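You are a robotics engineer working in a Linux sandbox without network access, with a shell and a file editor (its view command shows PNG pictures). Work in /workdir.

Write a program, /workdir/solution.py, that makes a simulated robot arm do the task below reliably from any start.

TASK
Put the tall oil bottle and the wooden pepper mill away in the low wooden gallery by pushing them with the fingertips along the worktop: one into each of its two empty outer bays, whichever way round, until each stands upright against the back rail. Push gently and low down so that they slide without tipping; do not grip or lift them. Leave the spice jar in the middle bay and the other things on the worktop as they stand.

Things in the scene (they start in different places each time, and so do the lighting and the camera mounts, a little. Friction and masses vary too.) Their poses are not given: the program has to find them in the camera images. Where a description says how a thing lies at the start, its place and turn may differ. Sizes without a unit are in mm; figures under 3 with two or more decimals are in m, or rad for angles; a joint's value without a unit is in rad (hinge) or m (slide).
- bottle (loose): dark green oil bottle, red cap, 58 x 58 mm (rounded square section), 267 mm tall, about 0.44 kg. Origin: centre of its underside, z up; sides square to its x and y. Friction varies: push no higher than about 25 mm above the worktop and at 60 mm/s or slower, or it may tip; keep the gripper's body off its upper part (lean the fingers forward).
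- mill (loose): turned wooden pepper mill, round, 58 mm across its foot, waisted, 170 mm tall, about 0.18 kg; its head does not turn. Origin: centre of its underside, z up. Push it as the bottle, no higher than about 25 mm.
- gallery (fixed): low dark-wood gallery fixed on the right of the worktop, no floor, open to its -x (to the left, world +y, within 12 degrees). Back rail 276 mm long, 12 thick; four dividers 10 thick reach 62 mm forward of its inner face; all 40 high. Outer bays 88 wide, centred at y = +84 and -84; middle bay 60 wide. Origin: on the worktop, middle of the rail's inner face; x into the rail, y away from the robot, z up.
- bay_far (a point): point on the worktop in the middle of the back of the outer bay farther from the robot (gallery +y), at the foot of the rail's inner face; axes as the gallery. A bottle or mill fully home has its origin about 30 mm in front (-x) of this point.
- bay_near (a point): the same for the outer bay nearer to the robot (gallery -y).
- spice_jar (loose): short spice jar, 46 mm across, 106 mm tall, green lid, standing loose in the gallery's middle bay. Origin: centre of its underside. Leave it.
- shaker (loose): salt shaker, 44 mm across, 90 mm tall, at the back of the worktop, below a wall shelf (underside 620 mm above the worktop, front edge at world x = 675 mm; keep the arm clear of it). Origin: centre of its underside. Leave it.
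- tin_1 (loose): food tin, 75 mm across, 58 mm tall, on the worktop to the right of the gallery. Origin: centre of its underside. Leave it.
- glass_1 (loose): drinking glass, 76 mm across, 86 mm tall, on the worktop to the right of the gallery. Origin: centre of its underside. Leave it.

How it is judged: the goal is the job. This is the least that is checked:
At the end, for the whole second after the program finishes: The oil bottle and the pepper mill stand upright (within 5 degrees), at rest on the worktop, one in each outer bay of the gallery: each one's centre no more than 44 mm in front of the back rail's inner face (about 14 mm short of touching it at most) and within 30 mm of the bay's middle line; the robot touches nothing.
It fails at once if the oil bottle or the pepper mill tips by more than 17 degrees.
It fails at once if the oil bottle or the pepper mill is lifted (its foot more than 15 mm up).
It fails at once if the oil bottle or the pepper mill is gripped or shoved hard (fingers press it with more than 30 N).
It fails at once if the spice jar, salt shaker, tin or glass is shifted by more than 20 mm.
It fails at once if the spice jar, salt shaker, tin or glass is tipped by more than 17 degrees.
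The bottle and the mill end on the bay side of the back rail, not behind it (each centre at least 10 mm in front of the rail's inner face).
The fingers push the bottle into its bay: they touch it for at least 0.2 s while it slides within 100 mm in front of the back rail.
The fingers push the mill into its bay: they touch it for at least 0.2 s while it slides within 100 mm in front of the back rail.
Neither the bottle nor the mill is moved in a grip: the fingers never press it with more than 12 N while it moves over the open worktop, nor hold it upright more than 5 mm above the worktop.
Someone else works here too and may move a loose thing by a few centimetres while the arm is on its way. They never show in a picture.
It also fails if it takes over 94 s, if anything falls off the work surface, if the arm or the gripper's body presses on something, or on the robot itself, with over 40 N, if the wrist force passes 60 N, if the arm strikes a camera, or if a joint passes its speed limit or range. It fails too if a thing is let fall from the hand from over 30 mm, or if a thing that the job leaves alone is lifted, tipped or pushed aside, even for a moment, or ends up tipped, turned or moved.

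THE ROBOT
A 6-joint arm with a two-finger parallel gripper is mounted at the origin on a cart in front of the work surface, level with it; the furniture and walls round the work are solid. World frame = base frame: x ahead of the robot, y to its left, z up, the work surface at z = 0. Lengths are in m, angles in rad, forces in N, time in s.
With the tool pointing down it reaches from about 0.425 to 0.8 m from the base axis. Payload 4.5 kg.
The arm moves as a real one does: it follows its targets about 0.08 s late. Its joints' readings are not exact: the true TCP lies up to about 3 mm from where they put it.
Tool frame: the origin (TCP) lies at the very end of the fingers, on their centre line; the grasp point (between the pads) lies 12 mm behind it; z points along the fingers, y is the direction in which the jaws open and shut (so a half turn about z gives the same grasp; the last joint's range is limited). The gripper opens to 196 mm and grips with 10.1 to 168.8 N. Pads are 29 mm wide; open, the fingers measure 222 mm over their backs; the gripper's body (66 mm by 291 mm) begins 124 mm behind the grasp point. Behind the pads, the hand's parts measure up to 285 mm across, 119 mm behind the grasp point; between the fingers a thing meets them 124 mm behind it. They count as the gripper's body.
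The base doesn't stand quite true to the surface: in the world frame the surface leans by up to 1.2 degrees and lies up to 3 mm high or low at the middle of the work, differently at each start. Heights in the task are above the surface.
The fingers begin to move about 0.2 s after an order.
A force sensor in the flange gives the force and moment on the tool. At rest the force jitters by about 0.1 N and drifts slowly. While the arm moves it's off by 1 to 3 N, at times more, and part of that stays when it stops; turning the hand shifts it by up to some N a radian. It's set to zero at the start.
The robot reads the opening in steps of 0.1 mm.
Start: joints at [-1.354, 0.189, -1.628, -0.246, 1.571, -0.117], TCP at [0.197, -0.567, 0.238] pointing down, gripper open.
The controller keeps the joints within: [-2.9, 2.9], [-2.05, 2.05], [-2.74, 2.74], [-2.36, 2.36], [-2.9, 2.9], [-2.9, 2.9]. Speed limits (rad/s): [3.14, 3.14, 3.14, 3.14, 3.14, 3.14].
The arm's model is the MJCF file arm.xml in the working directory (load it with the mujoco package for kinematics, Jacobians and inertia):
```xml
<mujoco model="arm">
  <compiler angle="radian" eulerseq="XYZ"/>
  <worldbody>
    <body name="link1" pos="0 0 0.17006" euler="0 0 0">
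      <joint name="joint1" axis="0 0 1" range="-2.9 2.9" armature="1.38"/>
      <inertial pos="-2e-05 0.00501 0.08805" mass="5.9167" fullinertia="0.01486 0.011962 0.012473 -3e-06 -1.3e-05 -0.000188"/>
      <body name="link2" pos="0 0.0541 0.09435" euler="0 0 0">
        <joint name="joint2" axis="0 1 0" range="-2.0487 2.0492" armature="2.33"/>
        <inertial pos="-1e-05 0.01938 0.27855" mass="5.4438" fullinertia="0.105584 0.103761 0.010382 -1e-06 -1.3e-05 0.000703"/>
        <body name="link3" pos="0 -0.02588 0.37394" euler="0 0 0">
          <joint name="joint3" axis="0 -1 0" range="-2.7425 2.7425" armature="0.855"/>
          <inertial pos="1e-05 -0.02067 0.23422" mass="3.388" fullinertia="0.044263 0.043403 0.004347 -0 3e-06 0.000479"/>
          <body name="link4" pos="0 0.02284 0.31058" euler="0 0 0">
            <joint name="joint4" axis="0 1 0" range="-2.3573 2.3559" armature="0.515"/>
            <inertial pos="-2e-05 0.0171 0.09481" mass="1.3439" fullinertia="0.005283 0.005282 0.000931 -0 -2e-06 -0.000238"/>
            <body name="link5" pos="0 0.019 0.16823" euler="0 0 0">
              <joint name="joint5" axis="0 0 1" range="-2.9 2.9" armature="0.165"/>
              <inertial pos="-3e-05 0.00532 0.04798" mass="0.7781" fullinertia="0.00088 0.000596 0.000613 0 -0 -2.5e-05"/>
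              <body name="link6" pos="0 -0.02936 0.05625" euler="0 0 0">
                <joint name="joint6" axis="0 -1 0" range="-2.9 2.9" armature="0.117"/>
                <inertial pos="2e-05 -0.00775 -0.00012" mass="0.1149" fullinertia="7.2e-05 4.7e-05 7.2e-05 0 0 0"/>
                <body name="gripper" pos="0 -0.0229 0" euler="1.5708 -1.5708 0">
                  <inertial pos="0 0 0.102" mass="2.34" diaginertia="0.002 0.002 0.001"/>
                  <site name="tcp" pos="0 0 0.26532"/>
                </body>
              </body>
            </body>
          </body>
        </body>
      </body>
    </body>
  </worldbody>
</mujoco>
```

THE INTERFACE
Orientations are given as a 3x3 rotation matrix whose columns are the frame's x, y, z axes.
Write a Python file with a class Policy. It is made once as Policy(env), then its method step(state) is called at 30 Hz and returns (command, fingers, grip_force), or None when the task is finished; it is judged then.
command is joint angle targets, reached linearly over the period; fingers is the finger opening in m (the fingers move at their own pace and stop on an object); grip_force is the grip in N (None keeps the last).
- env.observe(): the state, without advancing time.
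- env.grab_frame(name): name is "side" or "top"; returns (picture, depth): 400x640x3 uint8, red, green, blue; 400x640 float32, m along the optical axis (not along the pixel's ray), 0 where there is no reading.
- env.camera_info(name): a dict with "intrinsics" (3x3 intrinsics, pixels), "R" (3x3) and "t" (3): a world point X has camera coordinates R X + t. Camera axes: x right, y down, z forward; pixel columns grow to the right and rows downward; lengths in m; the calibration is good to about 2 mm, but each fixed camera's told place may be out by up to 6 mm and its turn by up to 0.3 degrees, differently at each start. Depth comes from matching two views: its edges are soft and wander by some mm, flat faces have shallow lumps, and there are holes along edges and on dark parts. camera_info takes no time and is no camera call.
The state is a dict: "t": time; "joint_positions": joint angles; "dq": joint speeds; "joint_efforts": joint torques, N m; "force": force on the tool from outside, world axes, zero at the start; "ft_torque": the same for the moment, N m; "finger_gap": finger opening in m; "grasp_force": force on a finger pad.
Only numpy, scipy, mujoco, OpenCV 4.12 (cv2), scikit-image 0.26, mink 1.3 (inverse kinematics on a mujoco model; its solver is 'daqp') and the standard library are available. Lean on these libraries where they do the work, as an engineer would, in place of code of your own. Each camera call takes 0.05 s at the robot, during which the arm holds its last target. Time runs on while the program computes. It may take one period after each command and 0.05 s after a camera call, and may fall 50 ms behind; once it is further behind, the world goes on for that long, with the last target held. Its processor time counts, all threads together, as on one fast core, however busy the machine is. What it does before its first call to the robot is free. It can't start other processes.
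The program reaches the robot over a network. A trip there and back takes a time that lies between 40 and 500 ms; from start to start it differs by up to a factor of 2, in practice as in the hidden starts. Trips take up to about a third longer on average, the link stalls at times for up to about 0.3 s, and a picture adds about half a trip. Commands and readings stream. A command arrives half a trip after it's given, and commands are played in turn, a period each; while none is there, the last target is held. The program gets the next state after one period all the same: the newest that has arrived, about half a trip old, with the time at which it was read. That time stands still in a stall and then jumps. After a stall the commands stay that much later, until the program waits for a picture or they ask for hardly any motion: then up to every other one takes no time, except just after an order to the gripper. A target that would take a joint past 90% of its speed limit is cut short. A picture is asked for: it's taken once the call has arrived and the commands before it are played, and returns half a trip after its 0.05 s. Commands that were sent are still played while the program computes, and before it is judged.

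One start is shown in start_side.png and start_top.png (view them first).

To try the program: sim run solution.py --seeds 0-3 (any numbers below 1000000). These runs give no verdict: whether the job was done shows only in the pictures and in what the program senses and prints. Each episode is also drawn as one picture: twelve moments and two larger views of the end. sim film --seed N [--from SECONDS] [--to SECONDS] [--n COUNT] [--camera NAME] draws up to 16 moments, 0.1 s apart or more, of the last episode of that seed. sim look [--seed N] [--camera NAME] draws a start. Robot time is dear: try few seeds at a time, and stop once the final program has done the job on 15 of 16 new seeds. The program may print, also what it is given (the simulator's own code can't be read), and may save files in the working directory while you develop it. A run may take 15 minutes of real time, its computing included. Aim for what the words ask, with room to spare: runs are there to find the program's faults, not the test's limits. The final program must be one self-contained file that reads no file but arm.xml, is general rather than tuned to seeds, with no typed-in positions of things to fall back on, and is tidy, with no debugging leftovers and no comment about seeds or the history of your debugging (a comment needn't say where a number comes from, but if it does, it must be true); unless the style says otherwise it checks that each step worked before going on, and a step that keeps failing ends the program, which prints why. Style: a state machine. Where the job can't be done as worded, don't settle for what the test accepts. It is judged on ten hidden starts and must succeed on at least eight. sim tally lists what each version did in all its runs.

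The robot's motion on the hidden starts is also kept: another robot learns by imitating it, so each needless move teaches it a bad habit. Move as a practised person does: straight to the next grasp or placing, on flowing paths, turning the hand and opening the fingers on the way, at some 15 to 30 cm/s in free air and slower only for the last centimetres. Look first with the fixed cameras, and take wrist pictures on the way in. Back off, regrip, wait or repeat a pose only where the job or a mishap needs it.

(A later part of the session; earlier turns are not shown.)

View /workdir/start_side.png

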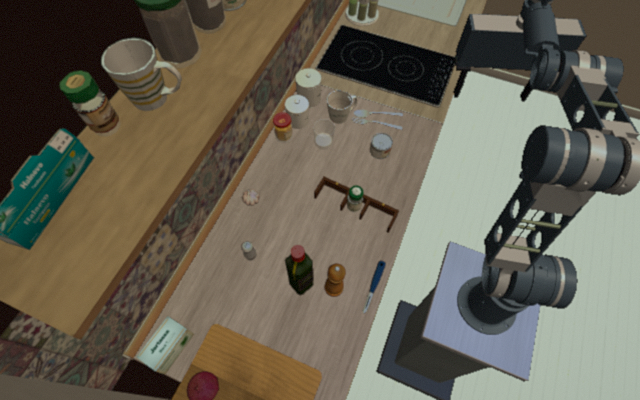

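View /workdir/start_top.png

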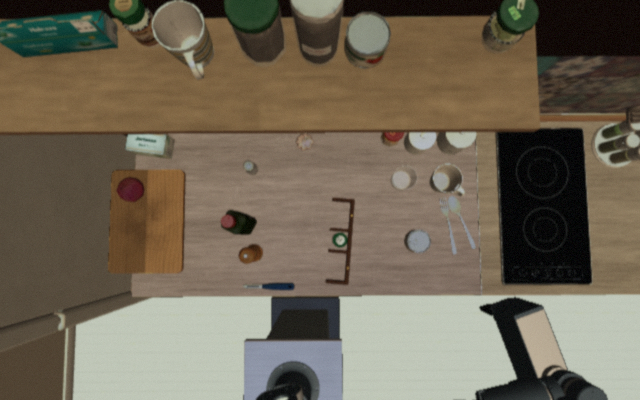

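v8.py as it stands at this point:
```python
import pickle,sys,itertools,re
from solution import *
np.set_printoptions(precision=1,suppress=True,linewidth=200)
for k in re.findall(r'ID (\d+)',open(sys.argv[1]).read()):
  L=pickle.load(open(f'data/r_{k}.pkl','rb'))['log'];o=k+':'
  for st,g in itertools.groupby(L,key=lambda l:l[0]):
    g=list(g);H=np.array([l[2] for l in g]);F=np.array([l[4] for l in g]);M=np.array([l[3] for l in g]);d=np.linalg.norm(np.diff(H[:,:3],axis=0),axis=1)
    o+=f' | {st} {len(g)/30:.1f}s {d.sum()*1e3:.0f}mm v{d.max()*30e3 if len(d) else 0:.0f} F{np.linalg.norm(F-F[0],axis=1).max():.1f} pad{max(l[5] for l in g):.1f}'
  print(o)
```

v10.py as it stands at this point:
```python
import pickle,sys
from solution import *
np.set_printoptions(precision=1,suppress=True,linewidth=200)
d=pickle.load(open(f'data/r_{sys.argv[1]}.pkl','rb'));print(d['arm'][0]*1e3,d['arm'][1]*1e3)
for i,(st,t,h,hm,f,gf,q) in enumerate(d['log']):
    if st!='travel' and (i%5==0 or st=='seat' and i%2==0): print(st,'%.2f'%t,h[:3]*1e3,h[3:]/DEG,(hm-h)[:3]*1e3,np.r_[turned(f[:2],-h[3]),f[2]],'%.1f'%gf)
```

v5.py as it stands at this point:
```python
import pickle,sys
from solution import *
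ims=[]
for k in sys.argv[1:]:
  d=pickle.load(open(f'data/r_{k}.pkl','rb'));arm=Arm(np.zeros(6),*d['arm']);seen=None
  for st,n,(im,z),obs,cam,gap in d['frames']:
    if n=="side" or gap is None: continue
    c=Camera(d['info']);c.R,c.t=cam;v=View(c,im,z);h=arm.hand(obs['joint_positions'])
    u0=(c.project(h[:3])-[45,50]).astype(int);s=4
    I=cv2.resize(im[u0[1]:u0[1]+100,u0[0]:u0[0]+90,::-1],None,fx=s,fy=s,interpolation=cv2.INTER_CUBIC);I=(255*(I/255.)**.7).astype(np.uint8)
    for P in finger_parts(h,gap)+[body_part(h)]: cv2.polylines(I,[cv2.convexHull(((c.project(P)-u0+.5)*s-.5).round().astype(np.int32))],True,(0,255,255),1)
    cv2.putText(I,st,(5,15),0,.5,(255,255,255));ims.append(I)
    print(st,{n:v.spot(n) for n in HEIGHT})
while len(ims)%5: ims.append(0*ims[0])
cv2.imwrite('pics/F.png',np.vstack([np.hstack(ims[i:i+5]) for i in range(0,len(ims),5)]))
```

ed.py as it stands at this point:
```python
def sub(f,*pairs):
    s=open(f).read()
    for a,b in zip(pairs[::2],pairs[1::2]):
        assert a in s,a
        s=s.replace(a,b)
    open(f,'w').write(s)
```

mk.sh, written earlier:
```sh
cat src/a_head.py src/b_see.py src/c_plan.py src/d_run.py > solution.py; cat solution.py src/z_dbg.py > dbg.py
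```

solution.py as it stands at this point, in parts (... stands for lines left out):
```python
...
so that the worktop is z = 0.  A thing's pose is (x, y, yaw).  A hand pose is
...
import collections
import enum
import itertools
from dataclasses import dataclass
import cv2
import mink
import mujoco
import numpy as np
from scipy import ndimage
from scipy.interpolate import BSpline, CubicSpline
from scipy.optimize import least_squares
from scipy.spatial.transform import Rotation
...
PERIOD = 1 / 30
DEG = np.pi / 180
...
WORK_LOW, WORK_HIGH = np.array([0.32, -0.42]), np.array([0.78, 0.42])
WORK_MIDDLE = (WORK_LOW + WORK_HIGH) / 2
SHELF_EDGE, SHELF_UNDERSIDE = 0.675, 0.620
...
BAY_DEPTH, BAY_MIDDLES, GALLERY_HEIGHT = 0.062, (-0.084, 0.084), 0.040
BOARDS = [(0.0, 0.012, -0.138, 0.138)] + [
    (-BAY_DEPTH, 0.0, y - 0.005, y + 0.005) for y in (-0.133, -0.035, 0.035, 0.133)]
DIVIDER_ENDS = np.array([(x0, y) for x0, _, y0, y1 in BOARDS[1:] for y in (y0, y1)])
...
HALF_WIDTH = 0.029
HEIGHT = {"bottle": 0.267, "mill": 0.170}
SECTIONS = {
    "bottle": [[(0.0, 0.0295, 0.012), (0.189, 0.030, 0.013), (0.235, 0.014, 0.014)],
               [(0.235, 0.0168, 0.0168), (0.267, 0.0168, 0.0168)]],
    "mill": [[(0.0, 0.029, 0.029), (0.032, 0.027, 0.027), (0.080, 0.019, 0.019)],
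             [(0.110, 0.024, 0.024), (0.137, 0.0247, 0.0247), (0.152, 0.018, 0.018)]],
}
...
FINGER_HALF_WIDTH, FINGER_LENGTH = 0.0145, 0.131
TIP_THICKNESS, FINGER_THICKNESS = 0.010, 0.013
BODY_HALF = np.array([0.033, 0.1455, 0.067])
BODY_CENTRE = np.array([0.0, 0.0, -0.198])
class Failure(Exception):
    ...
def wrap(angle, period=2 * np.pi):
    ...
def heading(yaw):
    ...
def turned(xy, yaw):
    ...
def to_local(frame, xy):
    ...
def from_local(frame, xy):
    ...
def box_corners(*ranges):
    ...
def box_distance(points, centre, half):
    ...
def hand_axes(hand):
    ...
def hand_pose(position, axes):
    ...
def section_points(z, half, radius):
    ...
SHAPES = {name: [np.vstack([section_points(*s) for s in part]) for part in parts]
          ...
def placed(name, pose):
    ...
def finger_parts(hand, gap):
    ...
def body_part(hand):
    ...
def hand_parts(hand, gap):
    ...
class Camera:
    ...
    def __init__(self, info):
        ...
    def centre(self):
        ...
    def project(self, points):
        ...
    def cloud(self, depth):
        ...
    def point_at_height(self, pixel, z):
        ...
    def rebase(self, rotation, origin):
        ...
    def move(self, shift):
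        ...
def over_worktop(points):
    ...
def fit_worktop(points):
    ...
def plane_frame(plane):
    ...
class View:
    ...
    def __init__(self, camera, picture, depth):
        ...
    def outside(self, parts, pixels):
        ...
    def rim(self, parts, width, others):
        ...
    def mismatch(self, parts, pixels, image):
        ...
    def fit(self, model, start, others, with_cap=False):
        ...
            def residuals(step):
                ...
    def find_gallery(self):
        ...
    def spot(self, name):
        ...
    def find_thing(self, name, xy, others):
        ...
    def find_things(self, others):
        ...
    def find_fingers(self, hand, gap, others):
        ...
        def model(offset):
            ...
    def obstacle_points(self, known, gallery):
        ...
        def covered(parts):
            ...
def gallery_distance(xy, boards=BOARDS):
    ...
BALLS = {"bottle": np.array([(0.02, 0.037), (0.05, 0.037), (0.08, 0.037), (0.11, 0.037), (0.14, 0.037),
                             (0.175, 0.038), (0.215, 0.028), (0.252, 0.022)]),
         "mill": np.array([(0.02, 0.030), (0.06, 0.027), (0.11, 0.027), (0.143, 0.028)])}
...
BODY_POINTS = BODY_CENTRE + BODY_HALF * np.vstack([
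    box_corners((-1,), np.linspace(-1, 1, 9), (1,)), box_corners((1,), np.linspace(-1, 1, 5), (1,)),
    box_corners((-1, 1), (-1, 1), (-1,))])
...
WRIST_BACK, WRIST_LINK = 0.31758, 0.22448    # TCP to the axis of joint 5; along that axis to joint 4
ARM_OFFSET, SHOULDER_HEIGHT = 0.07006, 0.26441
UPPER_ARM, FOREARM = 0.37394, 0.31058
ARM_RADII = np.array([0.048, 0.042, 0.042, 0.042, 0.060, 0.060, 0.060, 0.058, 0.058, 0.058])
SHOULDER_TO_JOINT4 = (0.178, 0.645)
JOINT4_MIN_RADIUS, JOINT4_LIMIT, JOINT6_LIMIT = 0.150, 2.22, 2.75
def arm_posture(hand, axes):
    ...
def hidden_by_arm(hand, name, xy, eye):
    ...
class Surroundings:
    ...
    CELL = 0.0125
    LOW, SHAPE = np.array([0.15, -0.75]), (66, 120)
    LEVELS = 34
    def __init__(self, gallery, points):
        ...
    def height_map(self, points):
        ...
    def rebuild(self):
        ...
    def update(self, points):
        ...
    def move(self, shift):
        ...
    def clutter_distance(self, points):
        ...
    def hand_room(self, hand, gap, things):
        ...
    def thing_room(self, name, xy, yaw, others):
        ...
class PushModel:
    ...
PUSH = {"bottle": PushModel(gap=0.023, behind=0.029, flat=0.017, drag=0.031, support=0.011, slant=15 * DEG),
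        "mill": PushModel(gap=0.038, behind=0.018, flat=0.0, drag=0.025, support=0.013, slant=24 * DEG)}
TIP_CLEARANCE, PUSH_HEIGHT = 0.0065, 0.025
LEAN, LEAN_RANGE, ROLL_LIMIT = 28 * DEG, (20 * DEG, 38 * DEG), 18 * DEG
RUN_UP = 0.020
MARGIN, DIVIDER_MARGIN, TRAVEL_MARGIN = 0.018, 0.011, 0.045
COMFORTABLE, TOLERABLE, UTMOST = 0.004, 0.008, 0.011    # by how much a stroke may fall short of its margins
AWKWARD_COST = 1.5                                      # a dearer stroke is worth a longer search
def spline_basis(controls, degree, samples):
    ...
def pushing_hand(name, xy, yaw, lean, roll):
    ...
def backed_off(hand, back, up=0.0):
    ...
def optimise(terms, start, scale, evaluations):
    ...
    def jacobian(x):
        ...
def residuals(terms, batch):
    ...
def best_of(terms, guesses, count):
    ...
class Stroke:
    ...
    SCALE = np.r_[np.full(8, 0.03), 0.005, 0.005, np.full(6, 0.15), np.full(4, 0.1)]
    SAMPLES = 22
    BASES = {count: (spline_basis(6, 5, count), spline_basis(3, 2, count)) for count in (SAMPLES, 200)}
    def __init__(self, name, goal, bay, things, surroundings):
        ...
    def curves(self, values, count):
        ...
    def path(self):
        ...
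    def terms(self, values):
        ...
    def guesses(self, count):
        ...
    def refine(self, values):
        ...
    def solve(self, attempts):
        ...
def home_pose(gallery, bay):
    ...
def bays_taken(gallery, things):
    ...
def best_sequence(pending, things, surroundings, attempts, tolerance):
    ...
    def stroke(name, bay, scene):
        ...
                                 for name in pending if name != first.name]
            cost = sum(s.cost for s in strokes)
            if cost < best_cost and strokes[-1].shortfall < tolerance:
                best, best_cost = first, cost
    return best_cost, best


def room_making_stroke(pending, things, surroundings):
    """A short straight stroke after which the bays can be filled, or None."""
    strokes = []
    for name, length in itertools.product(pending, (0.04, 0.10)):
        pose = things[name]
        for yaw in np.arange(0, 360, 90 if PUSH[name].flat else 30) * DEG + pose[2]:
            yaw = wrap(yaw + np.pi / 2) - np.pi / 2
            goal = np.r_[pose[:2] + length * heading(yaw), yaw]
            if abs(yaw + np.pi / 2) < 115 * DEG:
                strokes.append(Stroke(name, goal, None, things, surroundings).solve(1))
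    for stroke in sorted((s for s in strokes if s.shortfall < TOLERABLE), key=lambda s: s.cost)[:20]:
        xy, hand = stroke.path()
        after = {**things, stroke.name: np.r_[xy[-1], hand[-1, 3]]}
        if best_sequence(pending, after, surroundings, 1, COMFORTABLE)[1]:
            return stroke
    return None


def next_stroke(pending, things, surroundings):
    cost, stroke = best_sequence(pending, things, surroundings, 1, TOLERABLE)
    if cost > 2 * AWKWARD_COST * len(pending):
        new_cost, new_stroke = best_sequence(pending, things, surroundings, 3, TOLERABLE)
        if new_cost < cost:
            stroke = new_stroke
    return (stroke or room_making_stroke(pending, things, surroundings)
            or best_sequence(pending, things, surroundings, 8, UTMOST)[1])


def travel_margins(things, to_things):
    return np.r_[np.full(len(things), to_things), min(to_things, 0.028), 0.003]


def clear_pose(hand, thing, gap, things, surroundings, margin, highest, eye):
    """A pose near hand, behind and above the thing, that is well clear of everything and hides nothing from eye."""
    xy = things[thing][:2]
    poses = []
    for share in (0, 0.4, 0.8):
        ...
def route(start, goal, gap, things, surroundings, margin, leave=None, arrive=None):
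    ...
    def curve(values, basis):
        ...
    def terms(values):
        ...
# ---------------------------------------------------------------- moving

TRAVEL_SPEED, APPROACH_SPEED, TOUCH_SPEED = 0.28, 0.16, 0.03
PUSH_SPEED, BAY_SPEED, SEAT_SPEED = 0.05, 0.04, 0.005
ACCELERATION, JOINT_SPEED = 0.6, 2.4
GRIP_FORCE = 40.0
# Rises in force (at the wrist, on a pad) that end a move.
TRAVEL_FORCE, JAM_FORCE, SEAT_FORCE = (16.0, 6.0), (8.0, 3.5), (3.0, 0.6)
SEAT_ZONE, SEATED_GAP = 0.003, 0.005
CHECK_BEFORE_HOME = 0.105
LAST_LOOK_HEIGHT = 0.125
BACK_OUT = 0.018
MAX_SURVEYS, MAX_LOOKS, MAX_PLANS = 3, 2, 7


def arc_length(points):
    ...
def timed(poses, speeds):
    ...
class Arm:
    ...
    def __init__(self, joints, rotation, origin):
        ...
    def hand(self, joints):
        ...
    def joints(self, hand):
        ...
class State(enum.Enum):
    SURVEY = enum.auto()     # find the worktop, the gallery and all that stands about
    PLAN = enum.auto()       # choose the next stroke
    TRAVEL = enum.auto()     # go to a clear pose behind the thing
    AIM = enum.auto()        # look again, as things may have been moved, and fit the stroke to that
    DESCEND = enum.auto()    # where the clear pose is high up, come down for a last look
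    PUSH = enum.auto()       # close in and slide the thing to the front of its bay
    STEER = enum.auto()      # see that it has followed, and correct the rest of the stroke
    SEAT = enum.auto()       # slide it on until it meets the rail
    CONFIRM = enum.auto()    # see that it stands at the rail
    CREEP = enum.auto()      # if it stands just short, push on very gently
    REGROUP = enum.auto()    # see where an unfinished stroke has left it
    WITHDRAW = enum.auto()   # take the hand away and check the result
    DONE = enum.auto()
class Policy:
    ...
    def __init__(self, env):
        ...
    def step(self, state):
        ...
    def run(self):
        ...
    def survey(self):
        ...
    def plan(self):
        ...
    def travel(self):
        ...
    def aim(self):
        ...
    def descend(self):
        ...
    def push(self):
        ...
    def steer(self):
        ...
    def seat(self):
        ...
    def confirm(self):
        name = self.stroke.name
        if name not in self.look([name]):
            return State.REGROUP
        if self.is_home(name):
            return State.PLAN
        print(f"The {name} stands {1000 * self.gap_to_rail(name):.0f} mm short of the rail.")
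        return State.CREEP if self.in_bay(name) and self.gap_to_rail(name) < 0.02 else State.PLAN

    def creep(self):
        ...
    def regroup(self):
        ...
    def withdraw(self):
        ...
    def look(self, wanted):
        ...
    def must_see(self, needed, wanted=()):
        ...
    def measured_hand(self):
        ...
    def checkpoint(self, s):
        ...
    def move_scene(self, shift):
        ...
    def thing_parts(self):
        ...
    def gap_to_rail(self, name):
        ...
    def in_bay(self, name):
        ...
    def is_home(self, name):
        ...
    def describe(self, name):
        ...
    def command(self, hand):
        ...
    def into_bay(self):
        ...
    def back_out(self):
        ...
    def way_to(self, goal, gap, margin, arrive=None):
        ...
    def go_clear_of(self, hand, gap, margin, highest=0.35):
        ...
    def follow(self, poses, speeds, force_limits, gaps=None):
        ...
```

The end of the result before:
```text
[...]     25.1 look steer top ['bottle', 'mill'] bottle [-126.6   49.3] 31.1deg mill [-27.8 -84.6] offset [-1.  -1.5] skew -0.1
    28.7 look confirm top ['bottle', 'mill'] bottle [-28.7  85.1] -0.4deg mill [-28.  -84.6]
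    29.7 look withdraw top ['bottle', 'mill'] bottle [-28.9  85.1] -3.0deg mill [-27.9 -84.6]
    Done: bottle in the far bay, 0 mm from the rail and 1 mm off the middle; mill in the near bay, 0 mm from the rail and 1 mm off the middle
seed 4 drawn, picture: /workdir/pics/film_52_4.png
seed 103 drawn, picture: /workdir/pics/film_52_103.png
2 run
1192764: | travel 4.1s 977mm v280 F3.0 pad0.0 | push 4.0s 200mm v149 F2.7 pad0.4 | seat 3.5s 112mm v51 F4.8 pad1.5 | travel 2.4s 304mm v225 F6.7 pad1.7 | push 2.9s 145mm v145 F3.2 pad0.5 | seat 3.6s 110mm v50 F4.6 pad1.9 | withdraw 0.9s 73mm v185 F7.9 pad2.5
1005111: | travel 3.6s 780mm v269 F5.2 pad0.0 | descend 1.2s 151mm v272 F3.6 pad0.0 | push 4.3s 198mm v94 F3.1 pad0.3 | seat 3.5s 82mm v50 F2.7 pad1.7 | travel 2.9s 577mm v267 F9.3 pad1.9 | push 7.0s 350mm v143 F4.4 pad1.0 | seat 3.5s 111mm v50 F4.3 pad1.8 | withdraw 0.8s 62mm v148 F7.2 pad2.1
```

```bash
cd /workdir; md5sum solution.py; sim run solution.py --seeds 200-207 | grep -v "printed:"
```

```text
0e6f54aeaac973d1586ada7b150404ed  solution.py
seed 200: ran (29.26 s, 1.58 s of it while the program computed)
  peaks (forces smoothed over 0.04 s; joint_speed as a share of its limit): {'wrist_N': 5.45, 'joint_speed': 0.31}
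    Done: bottle in the far bay, 0 mm from the rail and 2 mm off the middle; mill in the near bay, 0 mm from the rail and 0 mm off the middle
seed 201: ran (31.58 s, 1.1 s of it while the program computed)
  peaks (forces smoothed over 0.04 s; joint_speed as a share of its limit): {'wrist_N': 7.93, 'joint_speed': 0.31}
    Done: bottle in the near bay, 0 mm from the rail and 0 mm off the middle; mill in the far bay, 0 mm from the rail and 3 mm off the middle
seed 202: ran (24.13 s, 1.18 s of it while the program computed)
  peaks (forces smoothed over 0.04 s; joint_speed as a share of its limit): {'wrist_N': 6.11, 'joint_speed': 0.32}
    Done: bottle in the far bay, 0 mm from the rail and 0 mm off the middle; mill in the near bay, 0 mm from the rail and 1 mm off the middle
seed 203: ran (35.84 s, 10.45 s of it while the program computed)
  peaks (forces smoothed over 0.04 s; joint_speed as a share of its limit): {'wrist_N': 5.15, 'joint_speed': 0.44}; upsets: ['bottle was moved 23 mm at 13.6 s']
    Done: bottle in the near bay, 2 mm from the rail and 2 mm off the middle; mill in the far bay, 1 mm from the rail and 1 mm off the middle
seed 204: ran (23.51 s, 1.43 s of it while the program computed)
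  peaks (forces smoothed over 0.04 s; joint_speed as a share of its limit): {'wrist_N': 5.38, 'joint_speed': 0.65}
    Done: bottle in the near bay, 3 mm from the rail and 1 mm off the middle; mill in the far bay, 0 mm from the rail and 1 mm off the middle
seed 205: ran (25.98 s, 2.69 s of it while the program computed)
  peaks (forces smoothed over 0.04 s; joint_speed as a share of its limit): {'wrist_N': 5.16, 'joint_speed': 0.43}; upsets: ['bottle was moved 21 mm at 4.3 s']
    Done: bottle in the near bay, 1 mm from the rail and 0 mm off the middle; mill in the far bay, 1 mm from the rail and 1 mm off the middle
seed 206: ran (27.17 s, 2.17 s of it while the program computed)
  peaks (forces smoothed over 0.04 s; joint_speed as a share of its limit): {'wrist_N': 6.22, 'joint_speed': 0.36}; upsets: ['bottle was moved 22 mm at 5.5 s']
    Done: bottle in the near bay, 0 mm from the rail and 0 mm off the middle; mill in the far bay, 0 mm from the rail and 2 mm off the middle
seed 207: ran (27.79 s, 1.07 s of it while the program computed)
  peaks (forces smoothed over 0.04 s; joint_speed as a share of its limit): {'wrist_N': 5.6, 'joint_speed': 0.42}; upsets: ['bottle was moved 16 mm at 3.5 s']
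    Done: bottle in the near bay, 0 mm from the rail and 0 mm off the middle; mill in the far bay, 0 mm from the rail and 0 mm off the middle
seed 200 drawn, picture: /workdir/pics/film_60_200.png
seed 201 drawn, picture: /workdir/pics/film_60_201.png
seed 202 drawn, picture: /workdir/pics/film_60_202.png
seed 203 drawn, picture: /workdir/pics/film_60_203.png
seed 204 drawn, picture: /workdir/pics/film_60_204.png
seed 205 drawn, picture: /workdir/pics/film_60_205.png
seed 206 drawn, picture: /workdir/pics/film_60_206.png
seed 207 drawn, picture: /workdir/pics/film_60_207.png
8 run
```

View /workdir/pics/film_60_203.png

View /workdir/pics/film_60_204.png

```bash
cd /workdir; sim run dbg.py --seeds 203,204 > log.txt; cat log.txt; python v8.py log.txt; k=$(grep ID log.txt | tail -1| awk '{print $2}'); python v10.py $k | grep seat | awk '$2<13' | tail -22
```

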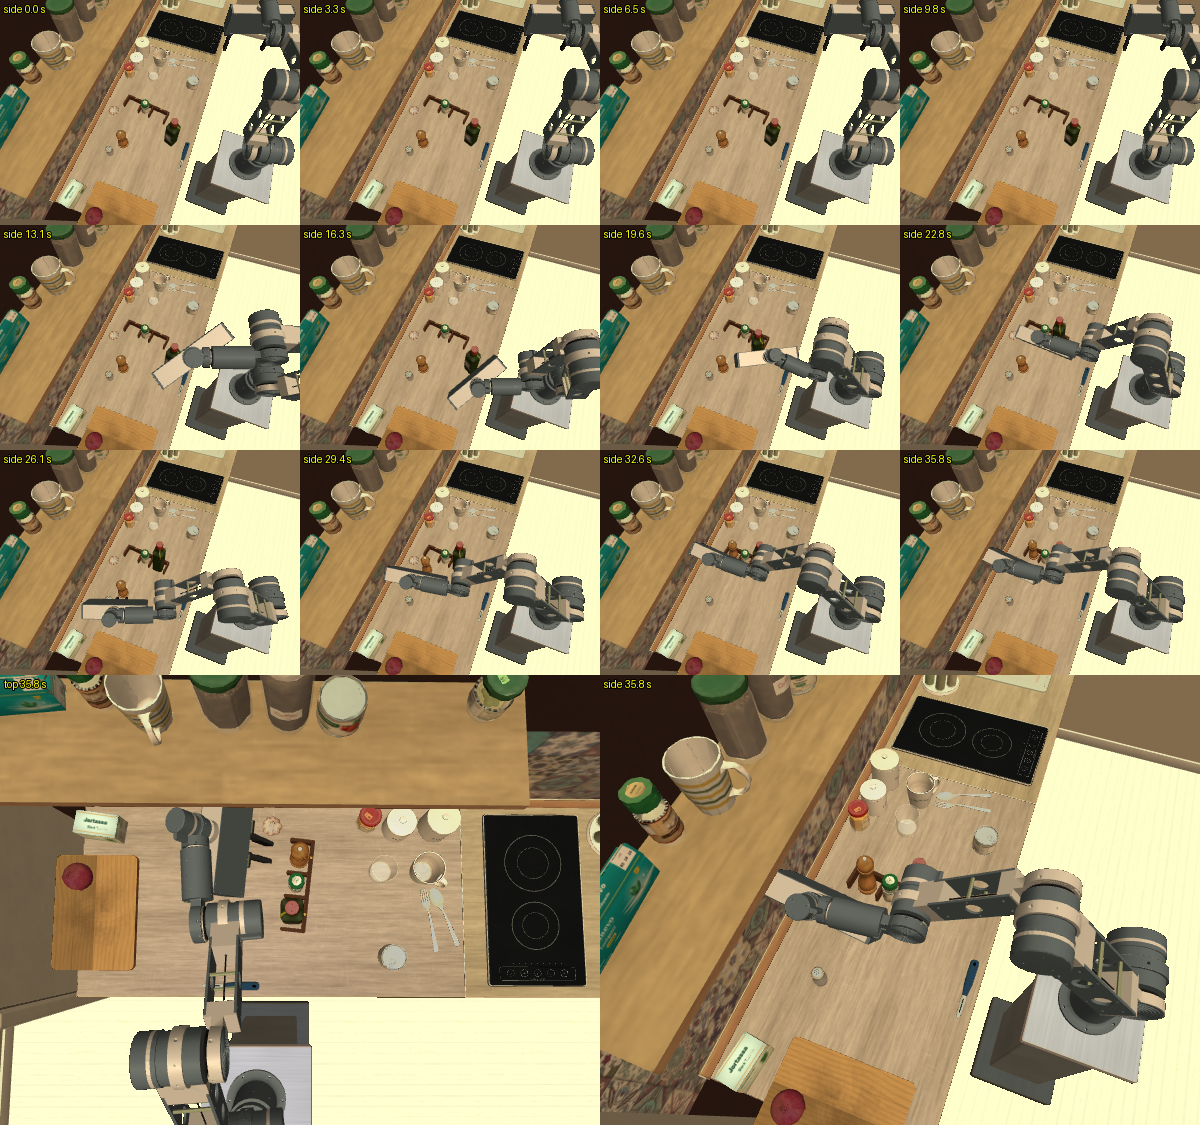

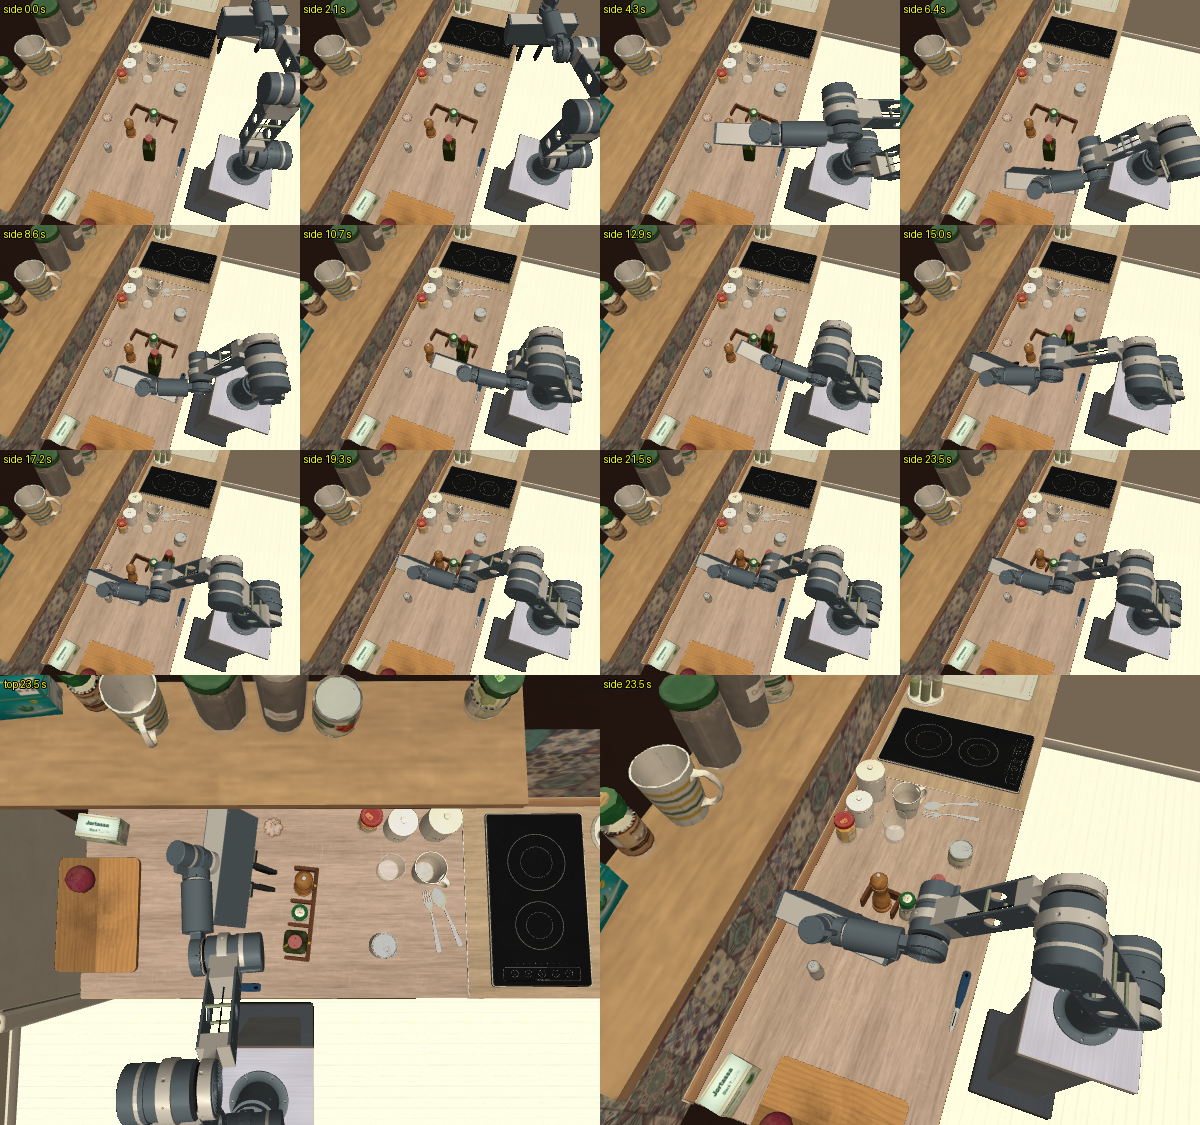

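```text
seed 203: ran (36.05 s, 10.64 s of it while the program computed)
  peaks (forces smoothed over 0.04 s; joint_speed as a share of its limit): {'wrist_N': 5.3, 'joint_speed': 0.44}; upsets: ['bottle was moved 23 mm at 13.6 s']
  printed:
    ID 1187884
    0.7 plan 13.50s bottle bay 0 cost 8.2 short 10.8 len 189 yaw 59 lean 19 roll [-24.2   9.4  -6.4] z 235
    14.4 look aim top ['bottle', 'mill'] bottle [-150.7 -227. ] -14.7deg MOVED [-18.8 -13.3] mill [-270.4   19.7]
       fingers None
    14.1 aim 0.18s bottle bay 0 cost 8.8 short 9.5 len 209 yaw 59 lean 19 roll [-23.2   8.8  -6.1] z 59
    18.7 look steer top ['bottle', 'mill'] bottle [-114.  -138.5] -40.6deg mill [-270.5   19.7] offset [-4.9 -8.3] skew 3.3
    22.4 look confirm top ['bottle', 'mill'] bottle [-29.7 -85.8] 5.5deg mill [-270.3   19.5]
    22.4 plan 0.12s mill bay 1 cost 0.5 short 0.0 len 251 yaw 28 lean 29 roll [-1.  -0.2  3.3] z 12
    25.0 look aim top ['bottle', 'mill'] bottle [-31.3 -86. ] 4.0deg mill [-270.5   19.7]
       fingers [-2.6  5.4]
    24.8 aim 0.17s mill bay 1 cost 0.5 short 0.0 len 252 yaw 28 lean 29 roll [-1.  -0.3  2.5] z 54
    29.8 look steer top ['bottle', 'mill'] bottle [-31.2 -86. ] 4.1deg mill [-132.5   72.6] offset [0.7 2.6]
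    33.5 look confirm top ['bottle', 'mill'] bottle [-31.1 -85.9] 5.2deg mill [-29.5  84.5]
    34.7 look withdraw top ['bottle', 'mill'] bottle [-31.2 -86. ] 3.9deg mill [-29.6  84.8]
    Done: bottle in the near bay, 2 mm from the rail and 2 mm off the middle; mill in the far bay, 1 mm from the rail and 1 mm off the middle
seed 204: ran (23.09 s, 1.0 s of it while the program computed)
  peaks (forces smoothed over 0.04 s; joint_speed as a share of its limit): {'wrist_N': 5.29, 'joint_speed': 0.65}
  printed:
    ID 1236451
    0.5 plan 0.45s bottle bay 0 cost 0.5 short 0.1 len 209 yaw 13 lean 25 roll [-3.6  6.3 12.8] z 242
    5.4 look aim top ['bottle', 'mill'] bottle [-237.4  -74.2] 20.1deg mill [-161.3   80.8]
       fingers [ 1.5 -3.1]
    5.2 aim 0.14s bottle bay 0 cost 0.5 short 0.1 len 209 yaw 13 lean 25 roll [-3.6  6.3 12.8] z 53
    9.2 look steer top ['bottle', 'mill'] bottle [-135.6  -81.3] 6.1deg mill [-161.3   80.7] offset [-1.9  0.5] skew 0.1
    12.1 look confirm top ['bottle', 'mill'] bottle [-32.1 -84.9] 1.7deg mill [-161.2   80.9]
    12.1 plan 0.02s mill bay 1 cost 0.1 short -5.3 len 132 yaw -5 lean 30 roll [-0.   0.  -0.3] z 16
    14.1 look aim top ['bottle', 'mill'] bottle [-32.1 -84.9] 1.1deg mill [-161.3   80.7]
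       fingers [-1.6  0.1]
    13.9 aim 0.12s mill bay 1 cost 0.1 short -5.2 len 132 yaw -5 lean 30 roll [ 0.1 -0.1  0.4] z 99
    16.6 look steer top ['bottle', 'mill'] bottle [-32.1 -84.9] 1.0deg mill [-130.9   84.2] offset [0.  2.6]
    20.5 look confirm top ['bottle', 'mill'] bottle [-32.3 -84.9] 0.8deg mill [-28.5  82.7]
    21.7 look withdraw top ['bottle', 'mill'] bottle [-32.1 -84.9] 1.1deg mill [-28.7  82.5]
    Done: bottle in the near bay, 3 mm from the rail and 1 mm off the middle; mill in the far bay, 0 mm from the rail and 2 mm off the middle
seed 203 drawn, picture: /workdir/pics/film_62_203.png
seed 204 drawn, picture: /workdir/pics/film_62_204.png
2 run
1187884: | travel 4.0s 905mm v277 F3.6 pad0.0 | push 3.7s 182mm v138 F5.8 pad1.3 | seat 3.5s 125mm v50 F5.7 pad1.7 | travel 2.2s 372mm v249 F8.5 pad1.9 | push 4.4s 227mm v148 F4.8 pad0.7 | seat 3.5s 106mm v50 F3.2 pad1.4 | withdraw 0.9s 73mm v185 F6.2 pad1.7
1236451: | travel 4.3s 1020mm v279 F3.4 pad0.0 | push 3.5s 176mm v140 F3.2 pad0.9 | seat 2.7s 106mm v50 F3.8 pad1.1 | travel 1.7s 284mm v270 F5.7 pad1.1 | push 2.3s 143mm v160 F3.0 pad0.3 | seat 3.7s 105mm v50 F4.7 pad1.5 | withdraw 0.9s 73mm v185 F8.2 pad1.8
seat 10.73 [459.2 -33.6  16. ] [-89.5  24.8  11. ] [ 0.   8.9 -0.2] [-0.9  0.5 -0.8] 0.6
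seat 10.81 [459.2 -36.5  16. ] [-89.8  24.8  11.1] [-0.1  8.5 -0.2] [-0.   1.6 -1.8] 0.6
seat 10.88 [459.3 -39.4  16.1] [-90.2  24.8  11.3] [-0.2  8.4 -0.2] [ 0.3  0.5 -1.2] 0.6
seat 10.90 [459.4 -40.8  16.1] [-90.4  24.8  11.4] [-0.3  8.7 -0.2] [-0.2 -0.3 -0.4] 0.6
seat 10.94 [459.5 -42.2  16.1] [-90.6  24.8  11.4] [-0.3  8.3 -0.2] [-0.6  0.1 -1. ] 0.6
seat 11.01 [459.6 -45.1  16.2] [-91.   24.8  11.6] [-0.4  8.3 -0.2] [-0.3  0.1 -0.9] 0.6
seat 11.07 [459.8 -47.9  16.2] [-91.5  24.8  11.7] [-0.5  8.6 -0.2] [-0.7  0.2 -0.9] 0.7
seat 11.14 [460.1 -50.6  16.3] [-92.   24.8  11.9] [-0.6  8.2 -0.2] [-0.9  0.7 -0.7] 0.7
seat 11.21 [460.3 -53.3  16.3] [-92.5  24.8  12. ] [-0.6  8.2 -0.2] [-1.   0.7 -1.3] 0.7
seat 11.24 [460.4 -54.7  16.3] [-92.7  24.8  12.1] [-0.8  8.2 -0.3] [-0.7  1.  -0.8] 0.8
seat 11.28 [460.5 -56.   16.4] [-93.   24.8  12.1] [-0.9  8.2 -0.4] [-1.   0.3 -0.5] 0.8
seat 11.34 [460.8 -58.5  16.4] [-93.5  24.8  12.2] [-1.2  7.9 -0.4] [-1.4 -0.2  0.7] 0.8
seat 11.41 [461.  -60.6  16.4] [-94.   24.8  12.3] [-1.1  7.2 -0.4] [-0.2  0.1 -0.3] 0.7
seat 11.47 [461.1 -62.3  16.5] [-94.4  24.8  12.4] [-0.8  6.2 -0.2] [-0.1  0.4 -1.6] 0.6
seat 11.54 [461.2 -63.6  16.5] [-94.7  24.8  12.5] [-0.5  5.1  0. ] [-0.2  1.1 -0.4] 0.6
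seat 11.57 [461.3 -64.2  16.5] [-94.8  24.8  12.5] [-0.4  4.6  0. ] [-0.5  0.2 -1.3] 0.6
seat 11.60 [461.3 -64.7  16.5] [-95.   24.8  12.5] [-0.4  4.3 -0. ] [-0.5 -0.  -1.3] 0.6
seat 11.68 [461.4 -65.5  16.5] [-95.2  24.8  12.6] [-0.3  3.2 -0.1] [-0.9  0.9 -0.3] 0.7
seat 11.74 [461.5 -66.2  16.5] [-95.3  24.8  12.6] [-0.3  2.5 -0.2] [-0.7  0.8  0.1] 0.8
seat 11.81 [461.5 -66.7  16.5] [-95.5  24.8  12.6] [-0.2  2.  -0.2] [-1.9  0.6  1.3] 1.0
seat 11.88 [461.5 -66.   16.4] [-95.3  24.8  12.6] [-0.1  0.4 -0.2] [-2.2  1.6  2. ] 1.1
seat 11.90 [461.4 -65.1  16.2] [-95.2  24.8  12.6] [-0.  -0.8 -0. ] [-2.2  1.2  2.2] 1.1
```

```bash
cd /workdir; python v5.py 1187884 >/dev/null
```

View /workdir/pics/F.png

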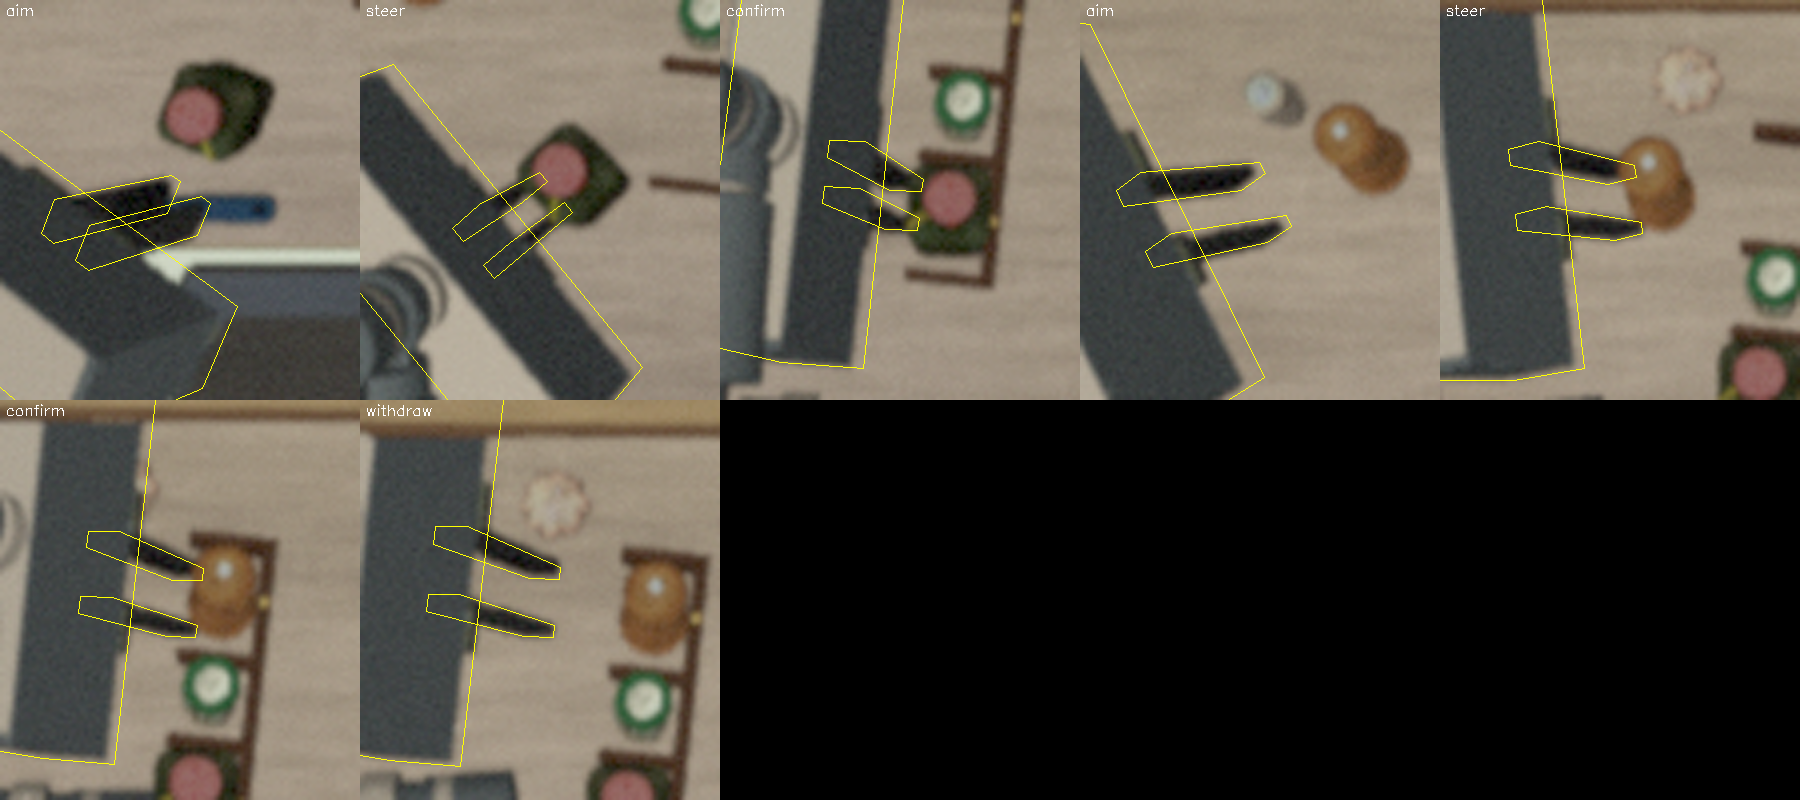

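```bash
cd /workdir; export OMP_NUM_THREADS=1 OPENBLAS_NUM_THREADS=1; python - <<'E'
from ed import sub
s=open('src/c_plan.py').read()
a=s.index("def next_stroke(");b=s.index("def travel_margins")
s=s[:a]+'''def next_stroke(pending, things, surroundings):
    """The stroke to make now, searching longer only where the things stand awkwardly; or None."""
    cost, stroke = best_sequence(pending, things, surroundings, 1, TOLERABLE)
    if cost > 2 * AWKWARD_COST * len(pending):
        new_cost, new_stroke = best_sequence(pending, things, surroundings, 3, UTMOST)
        if new_cost < cost:
            stroke = new_stroke
    if stroke is not None and stroke.shortfall < TOLERABLE:
        return stroke
    return (room_making_stroke(pending, things, surroundings, tries=6 if stroke else 20) or stroke
            or best_sequence(pending, things, surroundings, 8, UTMOST)[1])


'''+s[b:]
open('src/c_plan.py','w').write(s)
sub('src/c_plan.py',"def room_making_stroke(pending, things, surroundings):","def room_making_stroke(pending, things, surroundings, tries):","[:20]:","[:tries]:")
sub('src/d_run.py',"(3.0, 0.6)","(4.5, 0.7)",
"SEAT_ZONE, SEATED_GAP = 0.003, 0.005\n","SEAT_ZONE = 0.003                          # the last stretch before the rail, covered at a creep\nTOUCHING_GAP, SEATED_GAP = 0.002, 0.005    # seen gaps to the rail: needing no more push, and counting as home\n",
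"        if self.is_home(name):\n            return State.PLAN\n        print(","        if self.in_bay(name) and self.gap_to_rail(name) < TOUCHING_GAP:\n            return State.PLAN\n        print(")
E
sh mk.sh; awk 'length>120{print FILENAME": "FNR}' solution.py; cp dbg.py dbg2.py; cat >> dbg2.py <<'E'
_ns=next_stroke;_n=[0]
def next_stroke(p,t,s):
    _n[0]+=1
    return room_making_stroke(p,t,s,20) if _n[0]==1 else _ns(p,t,s)
TOUCHING_GAP=-0.004
E
sim run dbg2.py --seeds 7 > log.txt; cat log.txt; python v8.py log.txt; sim run dbg.py --seeds 204 | grep -E "seed|confirm|Done|peaks|short of"
```

```text
seed 7: ran (33.87 s, 4.03 s of it while the program computed)
  peaks (forces smoothed over 0.04 s; joint_speed as a share of its limit): {'wrist_N': 8.86, 'joint_speed': 0.55}
  printed:
    ID 1295082
    0.4 plan 3.04s mill bay None cost 0.0 short 0.0 len 40 yaw 2 lean 27 roll [-0.   0.5  0.3] z 251
    7.2 look aim top ['bottle', 'mill'] bottle [-184.2  -66.2] 10.0deg mill [-279.8   29.7]
       fingers [-1.7  1.5]
    7.0 aim 0.17s mill bay None cost 0.0 short 0.0 len 38 yaw -2 lean 28 roll [-0.6  0.9 -0. ] z 53
    9.9 look regroup top ['bottle', 'mill'] bottle [-184.2  -66.1] 10.2deg mill [-240.8   33.8]
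    9.9 plan 0.71s bottle bay 0 cost 3.0 short 3.4 len 156 yaw -3 lean 20 roll [18.3 15.6  1.2] z 13
    12.2 look aim top ['bottle', 'mill'] bottle [-184.1  -66.2] 10.1deg mill [-240.1   33.4]
       fingers [ 1.7 -1.9]
    11.8 aim 0.15s bottle bay 0 cost 3.0 short 3.0 len 157 yaw -3 lean 20 roll [ 18.2  12.7 -15.1] z 57
    15.0 look steer top ['bottle', 'mill'] bottle [-133.8  -79.3] 9.1deg mill [-239.8   32.9] offset [-1.1 -3.6] skew -0.9
    18.6 look confirm top ['bottle'] bottle [-29.  -83.7] 0.1deg mill [-239.8   32.9]
    The bottle stands 0 mm short of the rail.
    19.3 look regroup top ['bottle', 'mill'] bottle [-29.  -83.6] 0.8deg mill [-239.4   32.5]
    19.3 plan 0.04s mill bay 1 cost 0.3 short -1.9 len 218 yaw 10 lean 29 roll [-0.8  0.4 -3.2] z 16
    22.3 look aim top ['bottle', 'mill'] bottle [-29.2 -83.5] 1.3deg mill [-240.1   33.4]
       fingers [-0.7  1.2]
    22.2 aim 0.16s mill bay 1 cost 0.3 short -2.9 len 218 yaw 10 lean 29 roll [-0.8  0.4 -3.3] z 54
    26.4 look steer top ['bottle', 'mill'] bottle [-29.2 -83.5] 1.3deg mill [-131.9   68.9] offset [0.5 1. ]
    30.3 look confirm top ['bottle', 'mill'] bottle [-29.3 -83.6] 0.7deg mill [-28.5  84.8]
    The mill stands -1 mm short of the rail.
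    31.0 look regroup top ['bottle', 'mill'] bottle [-29.3 -83.5] 1.9deg mill [-28.6  84.7]
    32.5 look withdraw top ['bottle', 'mill'] bottle [-29.3 -83.5] 1.3deg mill [-28.2  84.8]
    Done: bottle in the near bay, 0 mm from the rail and 1 mm off the middle; mill in the far bay, 0 mm from the rail and 1 mm off the middle
seed 7 drawn, picture: /workdir/pics/film_63_7.png
1 run
1295082: | travel 4.2s 985mm v279 F2.9 pad0.0 | push 2.3s 115mm v141 F3.0 pad0.3 | travel 1.4s 133mm v191 F4.6 pad0.2 | push 2.5s 128mm v142 F4.2 pad0.9 | seat 3.4s 111mm v50 F3.9 pad1.4 | creep 0.5s 3mm v25 F7.9 pad2.8 | travel 2.8s 513mm v278 F9.5 pad3.2 | push 3.7s 190mm v144 F4.1 pad0.4 | seat 3.7s 108mm v50 F4.0 pad1.3 | creep 0.6s 4mm v30 F2.5 pad2.3 | withdraw 1.2s 101mm v145 F8.9 pad2.6
seed 204: ran (24.39 s, 1.47 s of it while the program computed)
  peaks (forces smoothed over 0.04 s; joint_speed as a share of its limit): {'wrist_N': 6.82, 'joint_speed': 0.64}
    13.3 look confirm top ['bottle', 'mill'] bottle [-28.8 -85. ] 0.3deg mill [-161.2   81.1]
    21.9 look confirm top ['bottle', 'mill'] bottle [-29. -85.] -0.1deg mill [-28.6  82.6]
    Done: bottle in the near bay, 0 mm from the rail and 1 mm off the middle; mill in the far bay, 0 mm from the rail and 1 mm off the middle
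seed 204 drawn, picture: /workdir/pics/film_64_204.png
```

```bash
cd /workdir; python -m pyflakes solution.py; md5sum solution.py; sim run solution.py --seeds 300-307 | grep -v -E "printed:|drawn"
```

```text
721e17a62c12c98da136b064b50d6ab4  solution.py
seed 300: ran (8.72 s, 7.11 s of it while the program computed)
  peaks (forces smoothed over 0.04 s; joint_speed as a share of its limit): {'wrist_N': 0.03, 'joint_speed': 0.0}
    Giving up in PLAN: there is no safe way to push the bottle or the mill.
seed 301: ran (30.52 s, 1.18 s of it while the program computed)
  peaks (forces smoothed over 0.04 s; joint_speed as a share of its limit): {'wrist_N': 8.11, 'joint_speed': 0.48}; upsets: ['bottle was moved 23 mm at 3.6 s']
    Done: bottle in the near bay, 0 mm from the rail and 1 mm off the middle; mill in the far bay, 0 mm from the rail and 1 mm off the middle
seed 302: ran (28.32 s, 1.13 s of it while the program computed)
  peaks (forces smoothed over 0.04 s; joint_speed as a share of its limit): {'wrist_N': 6.78, 'joint_speed': 0.31}; upsets: ['bottle was moved 35 mm at 4.0 s']
    Done: bottle in the near bay, 0 mm from the rail and 0 mm off the middle; mill in the far bay, 0 mm from the rail and 0 mm off the middle
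seed 303: ran (27.73 s, 1.17 s of it while the program computed)
  peaks (forces smoothed over 0.04 s; joint_speed as a share of its limit): {'wrist_N': 7.6, 'joint_speed': 0.39}
    Done: bottle in the near bay, 0 mm from the rail and 1 mm off the middle; mill in the far bay, 0 mm from the rail and 2 mm off the middle
seed 304: ran (26.75 s, 0.99 s of it while the program computed)
  peaks (forces smoothed over 0.04 s; joint_speed as a share of its limit): {'wrist_N': 6.06, 'joint_speed': 0.44}
    Done: bottle in the near bay, 0 mm from the rail and 0 mm off the middle; mill in the far bay, 0 mm from the rail and 1 mm off the middle
seed 305: ran (32.79 s, 1.87 s of it while the program computed)
  peaks (forces smoothed over 0.04 s; joint_speed as a share of its limit): {'wrist_N': 8.89, 'joint_speed': 0.48}; upsets: ['bottle was moved 32 mm at 5.3 s']
    Done: bottle in the far bay, 0 mm from the rail and 1 mm off the middle; mill in the near bay, 0 mm from the rail and 0 mm off the middle
seed 306: ran (31.51 s, 1.56 s of it while the program computed)
  peaks (forces smoothed over 0.04 s; joint_speed as a share of its limit): {'wrist_N': 7.81, 'joint_speed': 0.58}; upsets: ['bottle was moved 31 mm at 3.4 s']
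    Done: bottle in the far bay, 0 mm from the rail and 1 mm off the middle; mill in the near bay, 0 mm from the rail and 1 mm off the middle
seed 307: ran (28.32 s, 1.07 s of it while the program computed)
  peaks (forces smoothed over 0.04 s; joint_speed as a share of its limit): {'wrist_N': 10.05, 'joint_speed': 0.47}
    Done: bottle in the near bay, 0 mm from the rail and 1 mm off the middle; mill in the far bay, 0 mm from the rail and 1 mm off the middle
8 run
```

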